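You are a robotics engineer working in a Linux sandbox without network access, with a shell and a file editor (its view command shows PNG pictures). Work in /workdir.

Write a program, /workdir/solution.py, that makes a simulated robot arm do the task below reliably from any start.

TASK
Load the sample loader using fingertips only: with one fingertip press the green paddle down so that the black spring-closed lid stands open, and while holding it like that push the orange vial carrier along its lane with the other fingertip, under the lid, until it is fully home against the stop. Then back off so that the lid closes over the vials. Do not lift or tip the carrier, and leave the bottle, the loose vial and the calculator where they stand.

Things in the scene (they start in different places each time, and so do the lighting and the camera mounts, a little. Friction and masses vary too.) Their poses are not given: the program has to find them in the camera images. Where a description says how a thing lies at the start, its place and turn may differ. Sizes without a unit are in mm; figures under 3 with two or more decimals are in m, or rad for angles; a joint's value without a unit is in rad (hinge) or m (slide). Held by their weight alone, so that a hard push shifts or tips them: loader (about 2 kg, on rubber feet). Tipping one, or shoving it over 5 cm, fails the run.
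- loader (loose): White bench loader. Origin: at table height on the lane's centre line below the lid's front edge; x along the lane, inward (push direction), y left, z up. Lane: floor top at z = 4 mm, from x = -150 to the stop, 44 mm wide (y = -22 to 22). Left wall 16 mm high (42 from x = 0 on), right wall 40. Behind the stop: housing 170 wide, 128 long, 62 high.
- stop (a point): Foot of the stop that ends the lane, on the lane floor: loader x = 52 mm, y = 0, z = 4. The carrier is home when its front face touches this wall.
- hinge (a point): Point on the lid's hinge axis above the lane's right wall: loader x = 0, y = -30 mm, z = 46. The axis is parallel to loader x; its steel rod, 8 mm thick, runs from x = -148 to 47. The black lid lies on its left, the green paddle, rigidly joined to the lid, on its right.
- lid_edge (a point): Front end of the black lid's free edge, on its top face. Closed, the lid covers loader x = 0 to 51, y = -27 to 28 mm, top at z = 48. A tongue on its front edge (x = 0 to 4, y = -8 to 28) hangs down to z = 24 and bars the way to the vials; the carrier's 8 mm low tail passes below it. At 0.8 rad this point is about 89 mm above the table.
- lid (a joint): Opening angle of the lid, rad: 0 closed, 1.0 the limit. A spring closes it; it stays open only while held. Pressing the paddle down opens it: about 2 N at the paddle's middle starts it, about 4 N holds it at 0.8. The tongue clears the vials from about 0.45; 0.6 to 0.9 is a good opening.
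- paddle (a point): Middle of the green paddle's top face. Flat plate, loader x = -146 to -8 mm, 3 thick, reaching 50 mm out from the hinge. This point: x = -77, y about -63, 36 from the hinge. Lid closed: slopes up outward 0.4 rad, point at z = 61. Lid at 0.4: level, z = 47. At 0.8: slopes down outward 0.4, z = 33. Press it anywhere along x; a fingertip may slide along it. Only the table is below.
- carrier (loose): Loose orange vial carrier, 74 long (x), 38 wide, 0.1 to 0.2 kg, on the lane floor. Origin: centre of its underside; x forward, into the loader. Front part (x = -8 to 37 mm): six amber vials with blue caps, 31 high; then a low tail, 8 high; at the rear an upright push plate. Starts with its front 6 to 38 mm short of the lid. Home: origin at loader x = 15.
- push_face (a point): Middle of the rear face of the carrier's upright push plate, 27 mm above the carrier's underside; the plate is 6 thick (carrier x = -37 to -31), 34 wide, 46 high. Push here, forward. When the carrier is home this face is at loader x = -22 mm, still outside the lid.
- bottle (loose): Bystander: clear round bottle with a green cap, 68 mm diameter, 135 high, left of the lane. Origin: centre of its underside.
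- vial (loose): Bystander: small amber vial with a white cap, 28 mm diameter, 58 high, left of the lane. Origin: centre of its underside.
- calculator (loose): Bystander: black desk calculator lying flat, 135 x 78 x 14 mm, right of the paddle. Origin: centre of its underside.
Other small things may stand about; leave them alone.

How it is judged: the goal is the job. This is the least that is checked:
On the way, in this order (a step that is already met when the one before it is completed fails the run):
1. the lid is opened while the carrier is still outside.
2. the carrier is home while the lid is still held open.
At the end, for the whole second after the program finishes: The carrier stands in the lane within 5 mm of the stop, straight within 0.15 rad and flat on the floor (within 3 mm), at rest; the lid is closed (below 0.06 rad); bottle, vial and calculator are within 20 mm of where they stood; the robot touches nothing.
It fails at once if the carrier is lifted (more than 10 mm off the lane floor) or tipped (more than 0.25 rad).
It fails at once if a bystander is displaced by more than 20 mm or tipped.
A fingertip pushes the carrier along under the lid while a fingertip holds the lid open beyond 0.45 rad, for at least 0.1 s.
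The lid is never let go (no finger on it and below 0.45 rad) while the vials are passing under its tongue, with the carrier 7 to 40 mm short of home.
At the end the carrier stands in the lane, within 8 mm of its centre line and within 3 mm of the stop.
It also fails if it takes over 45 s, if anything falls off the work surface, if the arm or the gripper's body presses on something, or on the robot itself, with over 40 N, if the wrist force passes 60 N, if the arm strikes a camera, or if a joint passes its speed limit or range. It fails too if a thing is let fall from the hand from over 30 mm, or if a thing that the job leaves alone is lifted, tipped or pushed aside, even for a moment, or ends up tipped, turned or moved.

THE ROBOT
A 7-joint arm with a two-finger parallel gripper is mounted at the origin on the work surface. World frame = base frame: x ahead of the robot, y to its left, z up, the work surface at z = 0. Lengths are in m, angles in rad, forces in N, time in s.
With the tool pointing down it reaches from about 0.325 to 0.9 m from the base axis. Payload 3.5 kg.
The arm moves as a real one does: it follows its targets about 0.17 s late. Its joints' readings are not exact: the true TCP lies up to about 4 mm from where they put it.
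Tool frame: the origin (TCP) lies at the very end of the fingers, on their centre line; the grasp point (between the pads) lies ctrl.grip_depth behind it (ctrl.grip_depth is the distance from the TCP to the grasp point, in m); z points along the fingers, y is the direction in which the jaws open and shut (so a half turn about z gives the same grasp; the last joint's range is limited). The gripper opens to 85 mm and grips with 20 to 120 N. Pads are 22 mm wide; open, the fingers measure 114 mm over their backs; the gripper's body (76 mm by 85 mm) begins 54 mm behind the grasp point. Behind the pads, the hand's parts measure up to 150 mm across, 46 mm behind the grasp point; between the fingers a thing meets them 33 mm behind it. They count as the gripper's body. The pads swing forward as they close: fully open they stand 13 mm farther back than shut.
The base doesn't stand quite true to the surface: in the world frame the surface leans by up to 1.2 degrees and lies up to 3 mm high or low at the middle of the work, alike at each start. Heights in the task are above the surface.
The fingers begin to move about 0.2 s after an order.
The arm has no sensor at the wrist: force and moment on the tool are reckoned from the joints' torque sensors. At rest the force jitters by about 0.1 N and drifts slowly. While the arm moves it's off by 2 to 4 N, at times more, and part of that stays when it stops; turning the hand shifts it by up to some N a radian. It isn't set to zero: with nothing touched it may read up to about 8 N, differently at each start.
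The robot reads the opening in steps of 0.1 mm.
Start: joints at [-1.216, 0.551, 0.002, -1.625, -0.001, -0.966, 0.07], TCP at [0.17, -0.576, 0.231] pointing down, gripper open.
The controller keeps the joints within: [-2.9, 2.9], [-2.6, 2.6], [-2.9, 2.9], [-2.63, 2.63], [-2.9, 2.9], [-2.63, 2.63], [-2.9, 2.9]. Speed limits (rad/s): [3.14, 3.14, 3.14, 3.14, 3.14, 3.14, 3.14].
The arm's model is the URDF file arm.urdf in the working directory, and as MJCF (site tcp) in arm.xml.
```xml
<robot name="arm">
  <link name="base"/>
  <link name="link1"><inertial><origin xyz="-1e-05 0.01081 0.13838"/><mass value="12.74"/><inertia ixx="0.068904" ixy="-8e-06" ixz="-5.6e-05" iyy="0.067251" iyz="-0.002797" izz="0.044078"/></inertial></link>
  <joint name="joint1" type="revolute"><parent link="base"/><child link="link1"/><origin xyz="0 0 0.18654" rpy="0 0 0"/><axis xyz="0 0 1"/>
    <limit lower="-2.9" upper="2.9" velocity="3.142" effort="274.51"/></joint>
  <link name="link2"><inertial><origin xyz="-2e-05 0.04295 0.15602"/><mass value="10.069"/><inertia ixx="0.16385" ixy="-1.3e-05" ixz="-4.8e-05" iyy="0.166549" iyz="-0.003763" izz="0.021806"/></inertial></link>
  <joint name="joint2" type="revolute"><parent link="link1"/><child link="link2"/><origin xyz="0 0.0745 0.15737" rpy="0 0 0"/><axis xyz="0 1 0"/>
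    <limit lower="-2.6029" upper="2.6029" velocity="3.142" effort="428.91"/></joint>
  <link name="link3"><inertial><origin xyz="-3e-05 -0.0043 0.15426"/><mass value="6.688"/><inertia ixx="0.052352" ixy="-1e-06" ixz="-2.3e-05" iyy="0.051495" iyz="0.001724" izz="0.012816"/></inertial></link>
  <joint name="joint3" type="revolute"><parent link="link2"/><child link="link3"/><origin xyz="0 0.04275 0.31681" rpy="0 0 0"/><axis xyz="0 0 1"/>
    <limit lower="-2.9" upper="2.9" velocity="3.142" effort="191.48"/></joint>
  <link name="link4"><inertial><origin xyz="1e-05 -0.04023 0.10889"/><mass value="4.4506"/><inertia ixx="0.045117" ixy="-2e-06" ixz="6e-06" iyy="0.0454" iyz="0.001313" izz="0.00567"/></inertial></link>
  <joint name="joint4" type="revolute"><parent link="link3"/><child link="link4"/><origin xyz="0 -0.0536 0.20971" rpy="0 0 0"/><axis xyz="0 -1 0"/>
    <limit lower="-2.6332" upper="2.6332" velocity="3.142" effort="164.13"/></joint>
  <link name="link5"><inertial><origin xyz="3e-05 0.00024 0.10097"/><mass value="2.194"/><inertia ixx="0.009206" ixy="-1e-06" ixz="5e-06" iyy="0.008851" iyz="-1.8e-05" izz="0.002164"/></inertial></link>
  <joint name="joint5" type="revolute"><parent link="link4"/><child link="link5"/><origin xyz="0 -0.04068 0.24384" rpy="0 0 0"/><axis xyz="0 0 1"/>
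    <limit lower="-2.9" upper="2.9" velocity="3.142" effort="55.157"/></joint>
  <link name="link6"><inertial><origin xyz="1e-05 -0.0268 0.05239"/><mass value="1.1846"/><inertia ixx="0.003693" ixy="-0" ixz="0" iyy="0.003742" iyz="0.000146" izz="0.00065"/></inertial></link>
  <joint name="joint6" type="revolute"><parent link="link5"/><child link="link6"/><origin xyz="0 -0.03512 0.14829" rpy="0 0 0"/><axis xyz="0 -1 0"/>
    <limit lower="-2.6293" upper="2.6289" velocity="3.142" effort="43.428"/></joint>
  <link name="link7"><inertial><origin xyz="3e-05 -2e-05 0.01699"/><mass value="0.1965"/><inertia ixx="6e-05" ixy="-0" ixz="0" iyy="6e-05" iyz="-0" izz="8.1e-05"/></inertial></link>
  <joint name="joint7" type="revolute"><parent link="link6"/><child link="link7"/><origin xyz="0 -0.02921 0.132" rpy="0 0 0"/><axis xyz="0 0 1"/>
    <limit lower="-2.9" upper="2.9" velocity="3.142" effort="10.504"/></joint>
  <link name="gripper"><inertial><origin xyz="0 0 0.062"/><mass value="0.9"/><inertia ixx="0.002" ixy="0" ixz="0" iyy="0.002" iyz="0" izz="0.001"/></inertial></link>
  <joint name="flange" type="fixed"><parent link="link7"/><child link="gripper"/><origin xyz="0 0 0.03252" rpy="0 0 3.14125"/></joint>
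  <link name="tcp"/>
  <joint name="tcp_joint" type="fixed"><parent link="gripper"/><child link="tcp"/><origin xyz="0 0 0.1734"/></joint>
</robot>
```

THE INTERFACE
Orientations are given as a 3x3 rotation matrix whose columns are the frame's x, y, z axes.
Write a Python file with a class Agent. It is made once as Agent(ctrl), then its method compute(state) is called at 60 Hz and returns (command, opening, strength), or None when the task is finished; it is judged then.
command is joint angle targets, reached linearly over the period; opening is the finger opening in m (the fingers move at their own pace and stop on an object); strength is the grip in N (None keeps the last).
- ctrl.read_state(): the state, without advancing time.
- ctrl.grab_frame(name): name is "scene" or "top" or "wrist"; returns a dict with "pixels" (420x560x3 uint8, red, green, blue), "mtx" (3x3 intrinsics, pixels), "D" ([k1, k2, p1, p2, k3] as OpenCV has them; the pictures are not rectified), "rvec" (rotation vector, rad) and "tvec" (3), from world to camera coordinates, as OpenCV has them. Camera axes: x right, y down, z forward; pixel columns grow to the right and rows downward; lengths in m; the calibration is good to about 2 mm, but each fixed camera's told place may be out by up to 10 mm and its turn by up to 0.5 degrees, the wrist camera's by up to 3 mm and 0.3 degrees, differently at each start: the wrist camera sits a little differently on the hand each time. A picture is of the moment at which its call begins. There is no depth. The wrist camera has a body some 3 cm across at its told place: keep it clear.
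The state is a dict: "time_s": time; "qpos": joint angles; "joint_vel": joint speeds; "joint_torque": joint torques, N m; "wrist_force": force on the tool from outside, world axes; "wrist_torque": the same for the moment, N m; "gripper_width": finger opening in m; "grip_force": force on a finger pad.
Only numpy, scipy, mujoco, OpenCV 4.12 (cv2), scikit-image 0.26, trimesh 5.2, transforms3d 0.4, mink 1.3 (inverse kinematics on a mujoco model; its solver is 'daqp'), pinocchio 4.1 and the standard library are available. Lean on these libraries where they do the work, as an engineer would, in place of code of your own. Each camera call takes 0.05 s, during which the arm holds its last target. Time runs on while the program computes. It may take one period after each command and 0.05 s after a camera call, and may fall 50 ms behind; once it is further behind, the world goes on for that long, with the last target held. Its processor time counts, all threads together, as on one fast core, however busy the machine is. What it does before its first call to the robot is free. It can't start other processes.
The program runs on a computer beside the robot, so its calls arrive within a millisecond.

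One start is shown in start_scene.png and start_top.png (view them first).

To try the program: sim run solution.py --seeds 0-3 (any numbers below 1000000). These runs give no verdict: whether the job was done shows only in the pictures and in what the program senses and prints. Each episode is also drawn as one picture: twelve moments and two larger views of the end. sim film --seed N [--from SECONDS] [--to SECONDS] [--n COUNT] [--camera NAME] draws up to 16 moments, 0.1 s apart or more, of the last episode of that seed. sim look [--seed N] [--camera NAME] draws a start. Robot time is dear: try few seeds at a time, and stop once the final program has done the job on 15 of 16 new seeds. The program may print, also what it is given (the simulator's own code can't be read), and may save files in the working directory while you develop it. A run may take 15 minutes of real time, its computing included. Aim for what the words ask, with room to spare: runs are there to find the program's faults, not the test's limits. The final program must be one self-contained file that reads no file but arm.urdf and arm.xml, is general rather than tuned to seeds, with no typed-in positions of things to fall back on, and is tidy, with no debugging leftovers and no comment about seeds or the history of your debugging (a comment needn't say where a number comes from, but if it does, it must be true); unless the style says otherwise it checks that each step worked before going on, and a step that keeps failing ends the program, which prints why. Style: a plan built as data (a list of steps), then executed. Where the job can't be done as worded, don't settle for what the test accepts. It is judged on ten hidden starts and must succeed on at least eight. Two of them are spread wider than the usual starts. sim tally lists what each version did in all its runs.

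View /workdir/start_scene.png

View /workdir/start_top.png

```bash
cd /workdir; ls -la; cat arm.xml; sim --help; nproc
```

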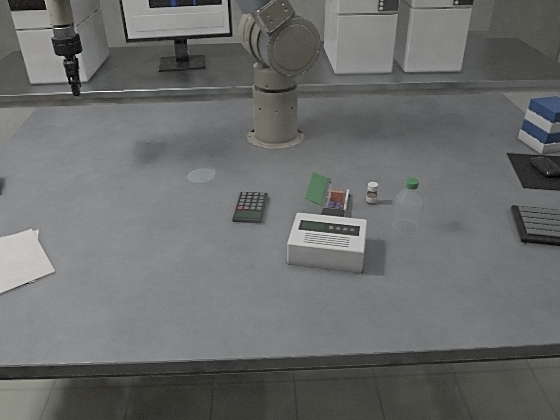

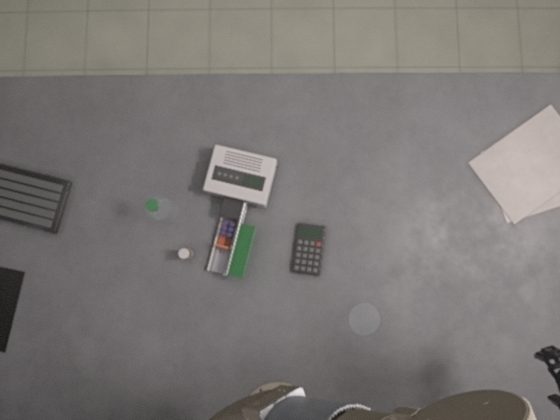

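```text
total 564
drwxr-xr-x  3 agent agent   4096 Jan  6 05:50 .
drwxr-xr-x 23 root  root    4096 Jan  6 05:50 ..
-rw-r--r--  1 agent agent   3490 Jan  1  1970 arm.urdf
-rw-r--r--  1 agent agent   2423 Jan  1  1970 arm.xml
drwxr-xr-x  2 agent agent   4096 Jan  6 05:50 pics
-rw-r--r--  1 agent agent 294801 Jan  1  1970 start_scene.png
-rw-r--r--  1 agent agent 259604 Jan  1  1970 start_top.png
<mujoco model="arm">
  <compiler angle="radian" eulerseq="XYZ"/>
  <worldbody>
    <body name="link1" pos="0 0 0.18654" euler="0 0 0">
      <joint name="joint1" axis="0 0 1" range="-2.9 2.9" armature="5.45"/>
      <inertial pos="-1e-05 0.01081 0.13838" mass="12.74" fullinertia="0.068904 0.067251 0.044078 -8e-06 -5.6e-05 -0.002797"/>
      <body name="link2" pos="0 0.0745 0.15737" euler="0 0 0">
        <joint name="joint2" axis="0 1 0" range="-2.6029 2.6029" armature="14.2"/>
        <inertial pos="-2e-05 0.04295 0.15602" mass="10.069" fullinertia="0.16385 0.166549 0.021806 -1.3e-05 -4.8e-05 -0.003763"/>
        <body name="link3" pos="0 0.04275 0.31681" euler="0 0 0">
          <joint name="joint3" axis="0 0 1" range="-2.9 2.9" armature="2.94"/>
          <inertial pos="-3e-05 -0.0043 0.15426" mass="6.688" fullinertia="0.052352 0.051495 0.012816 -1e-06 -2.3e-05 0.001724"/>
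          <body name="link4" pos="0 -0.0536 0.20971" euler="0 0 0">
            <joint name="joint4" axis="0 -1 0" range="-2.6332 2.6332" armature="2.82"/>
            <inertial pos="1e-05 -0.04023 0.10889" mass="4.4506" fullinertia="0.045117 0.0454 0.00567 -2e-06 6e-06 0.001313"/>
            <body name="link5" pos="0 -0.04068 0.24384" euler="0 0 0">
              <joint name="joint5" axis="0 0 1" range="-2.9 2.9" armature="0.513"/>
              <inertial pos="3e-05 0.00024 0.10097" mass="2.194" fullinertia="0.009206 0.008851 0.002164 -1e-06 5e-06 -1.8e-05"/>
              <body name="link6" pos="0 -0.03512 0.14829" euler="0 0 0">
                <joint name="joint6" axis="0 -1 0" range="-2.6293 2.6289" armature="0.218"/>
                <inertial pos="1e-05 -0.0268 0.05239" mass="1.1846" fullinertia="0.003693 0.003742 0.00065 -0 0 0.000146"/>
                <body name="link7" pos="0 -0.02921 0.132" euler="0 0 0">
                  <joint name="joint7" axis="0 0 1" range="-2.9 2.9" armature="0.0408"/>
                  <inertial pos="3e-05 -2e-05 0.01699" mass="0.1965" fullinertia="6e-05 6e-05 8.1e-05 -0 0 -0"/>
                  <body name="gripper" pos="0 0 0.03252" euler="0 0 3.14125">
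                    <inertial pos="0 0 0.062" mass="0.9" diaginertia="0.002 0.002 0.001"/>
                    <site name="tcp" pos="0 0 0.1734"/>
                  </body>
                </body>
              </body>
            </body>
          </body>
        </body>
      </body>
    </body>
  </worldbody>
</mujoco>usage: sim [-h] {run,look,film,tally} ...

positional arguments:
  {run,look,film,tally}

options:
  -h, --help            show this help message and exit
4
```

```bash
cd /workdir; for c in run look film tally; do sim $c --help; done; for s in 1 2 3 4 5 6; do sim look --seed $s --camera top; done; ls pics
```

```text
usage: sim run [-h] [--seeds SEEDS] [--film] program

positional arguments:
  program

options:
  -h, --help     show this help message and exit
  --seeds SEEDS
  --film
usage: sim look [-h] [--seed SEED] [--camera CAMERA]

options:
  -h, --help       show this help message and exit
  --seed SEED
  --camera CAMERA
usage: sim film [-h] [--seed SEED] [--from START] [--to STOP] [--n N]
                [--camera CAMERA]

options:
  -h, --help       show this help message and exit
  --seed SEED
  --from START
  --to STOP
  --n N
  --camera CAMERA
usage: sim tally [-h] [program]

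positional arguments:
  program

options:
  -h, --help  show this help message and exit
picture: /workdir/pics/look_1.png
picture: /workdir/pics/look_2.png
picture: /workdir/pics/look_3.png
picture: /workdir/pics/look_4.png
picture: /workdir/pics/look_5.png
picture: /workdir/pics/look_6.png
look_1.png
look_2.png
look_3.png
look_4.png
look_5.png
look_6.png
```

```bash
cd /workdir; python3 -c "
import cv2,numpy as np
im=[cv2.imread(f'pics/look_{i}.png') for i in range(1,7)]
print(im[0].shape)
cv2.imwrite('pics/m.png',np.vstack([np.hstack(im[:3]),np.hstack(im[3:])]))
"; sim look --seed 1 --camera wrist
```

View /workdir/pics/m.png

View /workdir/pics/look_1.png

```text
(420, 560, 3)
picture: /workdir/pics/look_7.png
```

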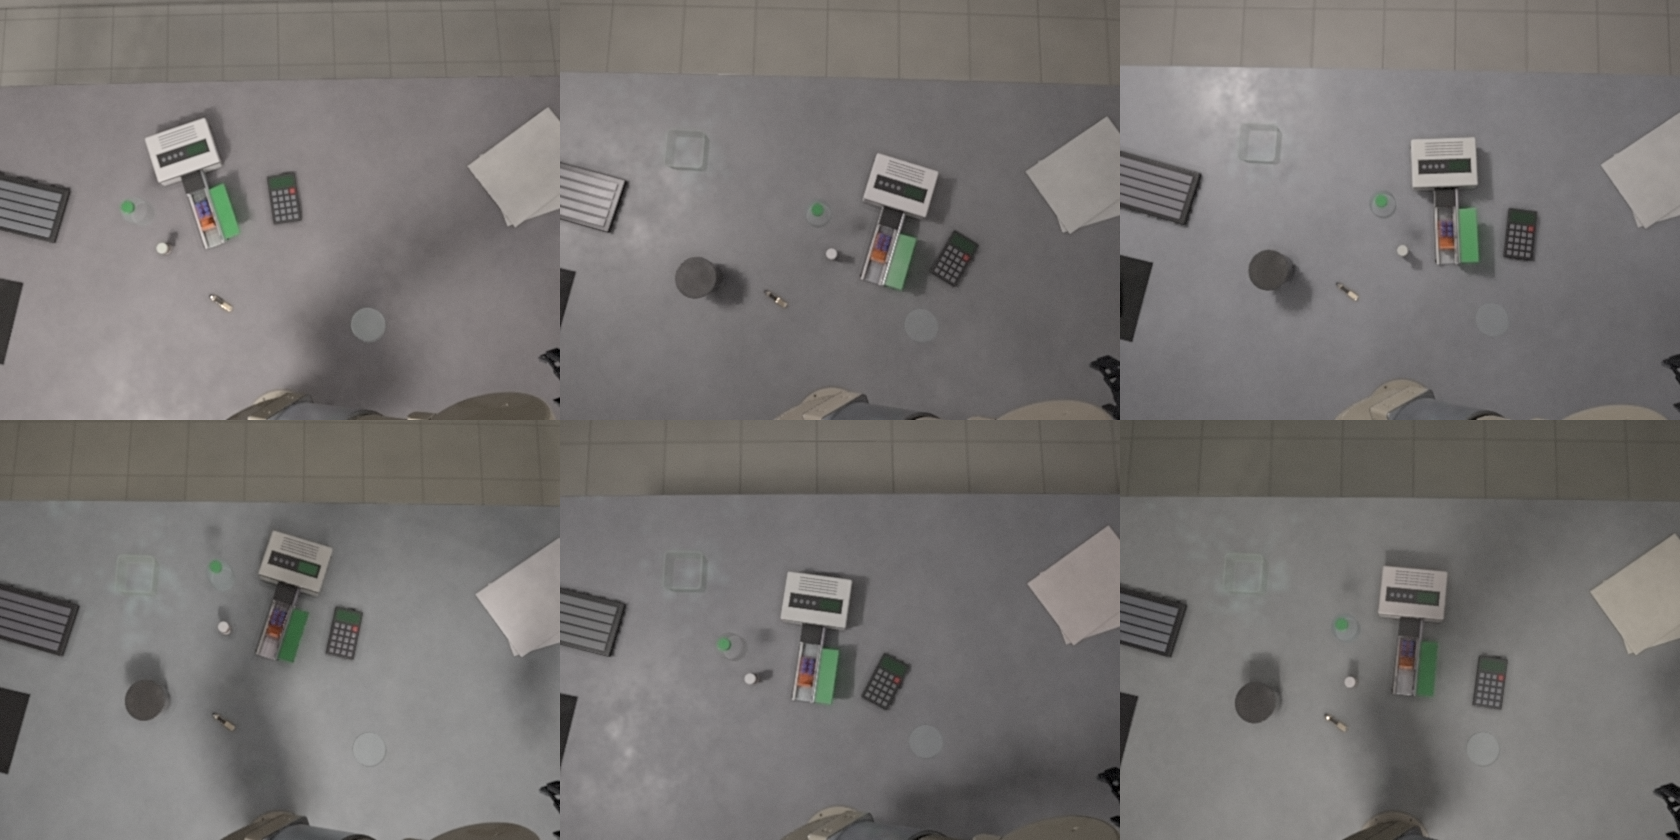

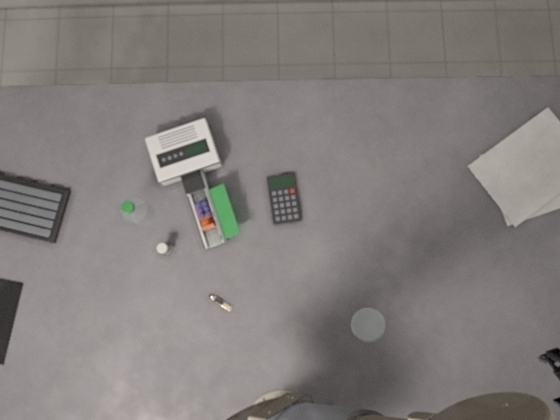

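View /workdir/pics/look_7.png

```bash
cd /workdir; mkdir -p dev; cat > dev/probe0.py <<'E'
import numpy as np, pickle
class Agent:
    def __init__(s,c):
        s.c=c
        print('grip_depth',c.grip_depth, [a for a in dir(c) if not a.startswith('_')])
    def compute(s,st):
        print(st)
        d={n:s.c.grab_frame(n) for n in('scene','top','wrist')}
        d['st']=st
        for n in('scene','top','wrist'): print(n,{k:v for k,v in d[n].items() if k!='pixels'})
        pickle.dump(d,open('dev/p0.pkl','wb'))
        return None
E
sim run dev/probe0.py --seeds 1
```

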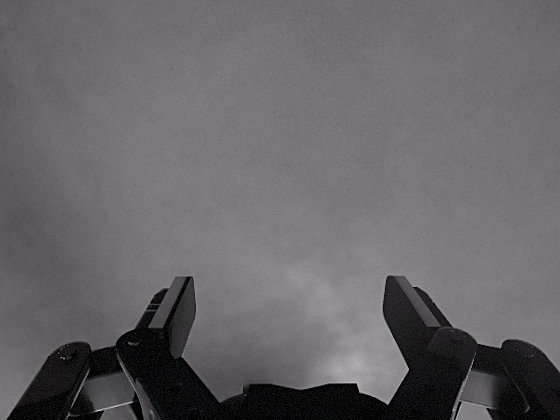

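```text
seed 1: ran (1.45 s)
  peaks (forces smoothed over 0.04 s; joint_speed as a share of its limit): {'wrist_N': 0.19, 'joint_speed': 0.0}
  printed:
    grip_depth 0.0187 ['IKError', 'grab_frame', 'grip_depth', 'read_state']
    {'time_s': 0.0, 'qpos': array([-1.21636744e+00,  5.51422504e-01,  3.16016388e-03, -1.63005107e+00,
           -1.41145469e-06, -9.65542331e-01,  7.02994185e-02]), 'joint_vel': array([-3.05701250e-03,  6.58113136e-05, -2.04523859e-04,  9.18291271e-04,
           -6.15178253e-04, -3.56289467e-04,  7.84146380e-04]), 'joint_torque': array([ 1.28402294e+00, -6.99842577e+01, -5.04954330e+00,  1.64558505e+01,
           -8.81136152e-01, -4.41920016e-01,  4.59037747e-02]), 'wrist_force': array([-0.18561453, -2.84474436, -0.76841908]), 'wrist_torque': array([-0.00389436, -0.00870603, -0.01014708]), 'grip_force': 0.0, 'gripper_width': 0.08544600000000001}
    scene {'mtx': array([[496.91557946,   0.        , 273.85771951],
           [  0.        , 496.91557946, 209.45127072],
           [  0.        ,   0.        ,   1.        ]]), 'D': array([-0.04961271,  0.        ,  0.        ,  0.        ,  0.        ]), 'rvec': array([ 1.65193396,  1.55555843, -0.83970597]), 'tvec': array([-0.03969668, -0.25379893,  1.68523056])}
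    top {'mtx': array([[450.69557423,   0.        , 282.6780207 ],
           [  0.        , 450.69557423, 211.71005887],
           [  0.        ,   0.        ,   1.        ]]), 'D': array([-0.02303033,  0.        ,  0.        ,  0.        ,  0.        ]), 'rvec': array([ 2.1409625 , -2.18506283,  0.11075963]), 'tvec': array([0.01045819, 0.55637283, 1.16713723])}
    wrist {'mtx': array([[332.62820072,   0.        , 273.0820924 ],
           [  0.        , 332.62820072, 208.25601054],
           [  0.        ,   0.        ,   1.        ]]), 'D': array([-0.04651344,  0.        ,  0.        ,  0.        ,  0.        ]), 'rvec': array([-0.43935033,  3.02217   ,  0.50726512]), 'tvec': array([0.0094841 , 0.52181559, 0.57311891])}
1 run
```

```bash
cd /workdir; cat > dev/a.py <<'E'
import numpy as np,pickle,mujoco,cv2
np.set_printoptions(precision=4,suppress=True)
d=pickle.load(open('dev/p0.pkl','rb'))
m=mujoco.MjModel.from_xml_path('arm.xml');D=mujoco.MjData(m);D.qpos[:]=d['st']['qpos'];mujoco.mj_kinematics(m,D)
p=D.site_xpos[0];R=D.site_xmat[0].reshape(3,3);print(p,R)
for n in('scene','top','wrist'):
    Rc=cv2.Rodrigues(d[n]['rvec'])[0];c=-Rc.T@d[n]['tvec'];print(n,c,Rc.T)
print(R.T@(c-p),R.T@Rc.T)
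cv2.imwrite('pics/m.png',cv2.resize((255*(d['wrist']['pixels'][240:,100:480,::-1]/255)**.6).astype('uint8'),None,fx=4,fy=4,interpolation=cv2.INTER_CUBIC))
E
python3 dev/a.py
```

View /workdir/pics/m.png

```text
[ 0.1696 -0.5724  0.2294] [[ 0.2832 -0.959  -0.0003]
 [-0.959  -0.2832  0.0057]
 [-0.0055 -0.0013 -1.    ]]
scene [ 1.5546 -0.0695  0.696 ] [[ 0.0656  0.539  -0.8398]
 [ 0.9978 -0.0268  0.0607]
 [ 0.0102 -0.8419 -0.5396]]
top [ 0.4273 -0.0064  1.2204] [[-0.02   -0.994   0.1079]
 [-0.9998  0.0206  0.0046]
 [-0.0068 -0.1078 -0.9942]]
wrist [ 0.202  -0.6496  0.3715] [[-0.9587 -0.2694 -0.0912]
 [-0.2844  0.9061  0.3133]
 [-0.0018  0.3263 -0.9453]]
[ 0.0824 -0.0093 -0.1426] [[ 0.0013 -0.9471 -0.321 ]
 [ 1.      0.0014 -0.0001]
 [ 0.0005 -0.321   0.9471]]
```

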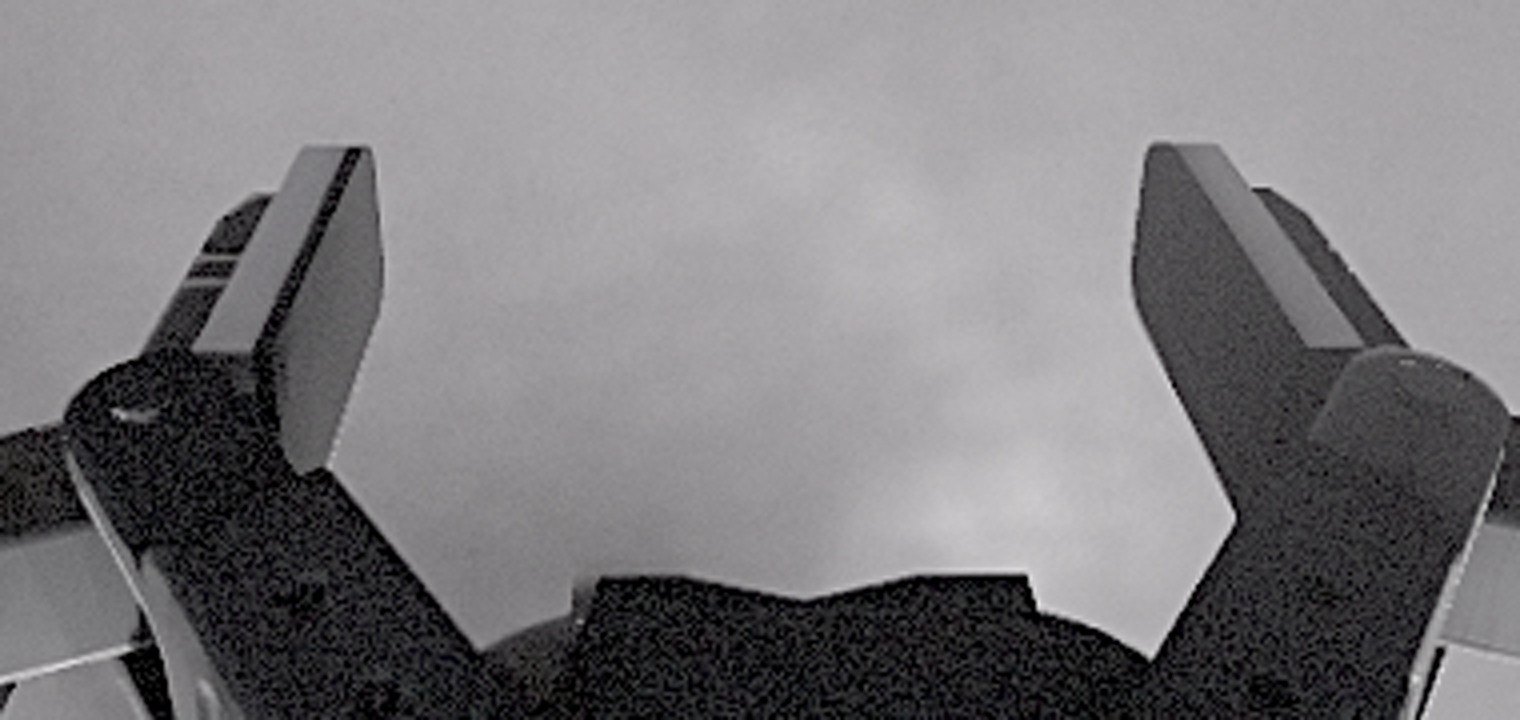

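```bash
cd /workdir; cat > dev/probe1.py <<'E'
import numpy as np, pickle, cv2, mujoco, mink, time
from scipy.spatial.transform import Rotation as Rot
def back(f,px,z):
    n=cv2.undistortPoints(np.float64(px).reshape(-1,1,2),f['mtx'],f['D']).reshape(-1,2)
    R=cv2.Rodrigues(f['rvec'])[0];c=-R.T@f['tvec'];r=np.c_[n,np.ones(len(n))]@R
    return c+r*((z-c[2])/r[:,2])[:,None]
def coarse(f):
    h=cv2.cvtColor(f['pixels'],cv2.COLOR_RGB2HSV)
    g=cv2.inRange(h,(45,70,50),(85,255,255));o=cv2.inRange(h,(3,120,70),(20,255,255))
    n,l,s,_=cv2.connectedComponentsWithStats(g);k=1+np.argmax(s[1:,4])
    P=back(f,np.argwhere(l==k)[:,::-1],.06)[:,:2];c=P.mean(0);u=np.linalg.svd(P-c,full_matrices=False)[2][0]
    O=back(f,np.argwhere(o)[:,::-1],.03)[:,:2]-c;O=O[np.linalg.norm(O,axis=1)<.11]
    if np.median(O@[-u[1],u[0]])<0:u=-u
    R=Rot.from_euler('z',np.arctan2(u[1],u[0])).as_matrix()
    return np.r_[c,0]-R@[-.077,-.055,0],R
class Agent:
    def __init__(s,c):
        s.c=c;s.m=mujoco.MjModel.from_xml_path('arm.xml');s.cf=mink.Configuration(s.m);s.g=s.run();s.w=.06
        s.t=mink.FrameTask('tcp','site',1,.5);s.po=mink.PostureTask(s.m,.002)
    def move(s,p,R,T):
        A=s.cf.get_transform_frame_to_world('tcp','site');p0=A.translation();R0=A.rotation().as_matrix();rv=Rot.from_matrix(R@R0.T).as_rotvec()
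        n=int(T*60)
        for i in range(1,n+1):
            u=i/n;u=u**3*(10-15*u+6*u*u)
            s.t.set_target(mink.SE3.from_rotation_and_translation(mink.SO3.from_matrix(Rot.from_rotvec(rv*u).as_matrix()@R0),p0+(p-p0)*u))
            for _ in range(2): s.cf.integrate_inplace(mink.solve_ik(s.cf,[s.t],1,'daqp',damping=1e-6),1)
            yield
        for i in range(36): yield
    def run(s):
        out=[];top=s.c.grab_frame('top');sc=s.c.grab_frame('scene');o,R=coarse(top);print(o,R[:2,0])
        D=R@np.diag([1,-1,-1.])
        for p,T in(((-.08,-.03,.23),3),((-.05,-.03,.15),1),((-.05,-.03,.10),1),((-.12,-.03,.085),1)):
            yield from s.move(o+R@p,D,T)
            out.append((s.c.grab_frame('wrist'),s.c.read_state(),s.cf.q.copy()))
            print(np.round(s.st['qpos']-s.cf.q,4),s.st['wrist_force'],s.st['gripper_width'])
        pickle.dump((top,sc,o,R,out),open('dev/p1_%d.pkl'%int(abs(o[0]*1e4)),'wb'))
    def compute(s,st):
        if st['time_s']==0: s.cf.update(st['qpos'])
        s.st=st
        try: next(s.g)
        except StopIteration: return None
        return s.cf.q.copy(),s.w,None
E
sim run dev/probe1.py --seeds 1-3
cat > dev/a.py <<'E'
import numpy as np,pickle,mujoco,cv2,glob
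np.set_printoptions(precision=4,suppress=True)
m=mujoco.MjModel.from_xml_path('arm.xml');D=mujoco.MjData(m)
rows=[]
for fn in sorted(glob.glob('dev/p1_*')):
    top,sc,o,R,out=pickle.load(open(fn,'rb'))
    for f,st,q in out:
        D.qpos[:]=st['qpos'];mujoco.mj_kinematics(m,D);p=D.site_xpos[0];R=D.site_xmat[0].reshape(3,3)
        Rc=cv2.Rodrigues(f['rvec'])[0];c=-Rc.T@f['tvec'];print(R.T@(c-p),(R.T@Rc.T)[:,2])
    rows.append(np.hstack([f['pixels'][...,::-1] for f,_,_ in out]))
cv2.imwrite('pics/m.png',np.vstack(rows))
E
python3 dev/a.py
```

View /workdir/pics/m.png

```text
seed 1: ran (10.0 s)
  peaks (forces smoothed over 0.04 s; joint_speed as a share of its limit): {'wrist_N': 0.67, 'joint_speed': 0.28}
  printed:
    [0.61807873 0.22646115 0.        ] [0.9536209  0.30101026]
    [-0.0001 -0.0001 -0.0001 -0.0001  0.     -0.      0.    ] [ 0.70697657  5.14322478 -0.76405549] 0.059994
    [-0.0001 -0.0004  0.      0.      0.     -0.      0.    ] [1.05603162 5.03656388 0.68195162] 0.059994
    [-0.0001 -0.0002  0.      0.      0.     -0.      0.    ] [ 0.63750291  5.59174721 -0.38249302] 0.059994
    [-0.0001  0.0001  0.0001  0.0002 -0.      0.      0.    ] [2.17260899 4.60895088 0.59311235] 0.059994
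seed 2: ran (10.0 s)
  peaks (forces smoothed over 0.04 s; joint_speed as a share of its limit): {'wrist_N': 0.56, 'joint_speed': 0.15}
  printed:
    [ 0.56046303 -0.13980031  0.        ] [ 0.99463832 -0.10341478]
    [-0.0001 -0.     -0.0001 -0.     -0.     -0.     -0.    ] [ 0.49138182 -0.11949386 -2.86568887] 0.059994
    [-0.0001 -0.0004  0.     -0.      0.     -0.      0.    ] [ 0.84088733  1.26760579 -1.89477298] 0.059994
    [-0.     -0.0002  0.      0.      0.     -0.      0.    ] [ 0.24995643  0.5306602  -2.80342499] 0.059994
    [-0.      0.0001  0.0001  0.0002  0.0001  0.      0.    ] [ 0.62821085  0.84132303 -2.36762103] 0.059994
seed 3: ran (10.0 s)
  peaks (forces smoothed over 0.04 s; joint_speed as a share of its limit): {'wrist_N': 0.56, 'joint_speed': 0.15}
  printed:
    [ 0.55244105 -0.10882968  0.        ] [0.99660918 0.08228093]
    [-0.0001 -0.     -0.0001 -0.     -0.     -0.     -0.    ] [-0.63947121 -1.2268254  -0.30674967] 0.059994
    [-0.0001 -0.0004  0.     -0.0001  0.     -0.      0.    ] [-1.70483239  1.57345824  0.26596117] 0.059994
    [-0.0001 -0.0002  0.      0.      0.     -0.      0.    ] [-0.6073885   1.05699042  2.16290977] 0.059994
    [ 0.      0.      0.0001  0.0002 -0.      0.     -0.    ] [-0.26006305 -0.17744285 -0.28629284] 0.059994
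seed 1 drawn, picture: /workdir/pics/film_4_1.png
seed 2 drawn, picture: /workdir/pics/film_4_2.png
seed 3 drawn, picture: /workdir/pics/film_4_3.png
3 run
[ 0.0824 -0.0091 -0.1426] [-0.321  -0.0001  0.9471]
[ 0.0824 -0.0091 -0.1427] [-0.321  -0.      0.9471]
[ 0.0824 -0.0091 -0.1427] [-0.321  -0.      0.9471]
[ 0.0825 -0.0091 -0.1426] [-0.321  -0.      0.9471]
[ 0.0824 -0.0091 -0.1426] [-0.321  -0.0001  0.9471]
[ 0.0824 -0.0091 -0.1427] [-0.321  -0.      0.9471]
[ 0.0824 -0.0091 -0.1427] [-0.321  -0.      0.9471]
[ 0.0825 -0.0091 -0.1426] [-0.321  -0.0001  0.9471]
[ 0.0824 -0.0091 -0.1426] [-0.321  -0.      0.9471]
[ 0.0824 -0.0091 -0.1427] [-0.321  -0.      0.9471]
[ 0.0824 -0.0091 -0.1427] [-0.321  -0.      0.9471]
[ 0.0825 -0.0091 -0.1426] [-0.321  -0.0001  0.9471]
```

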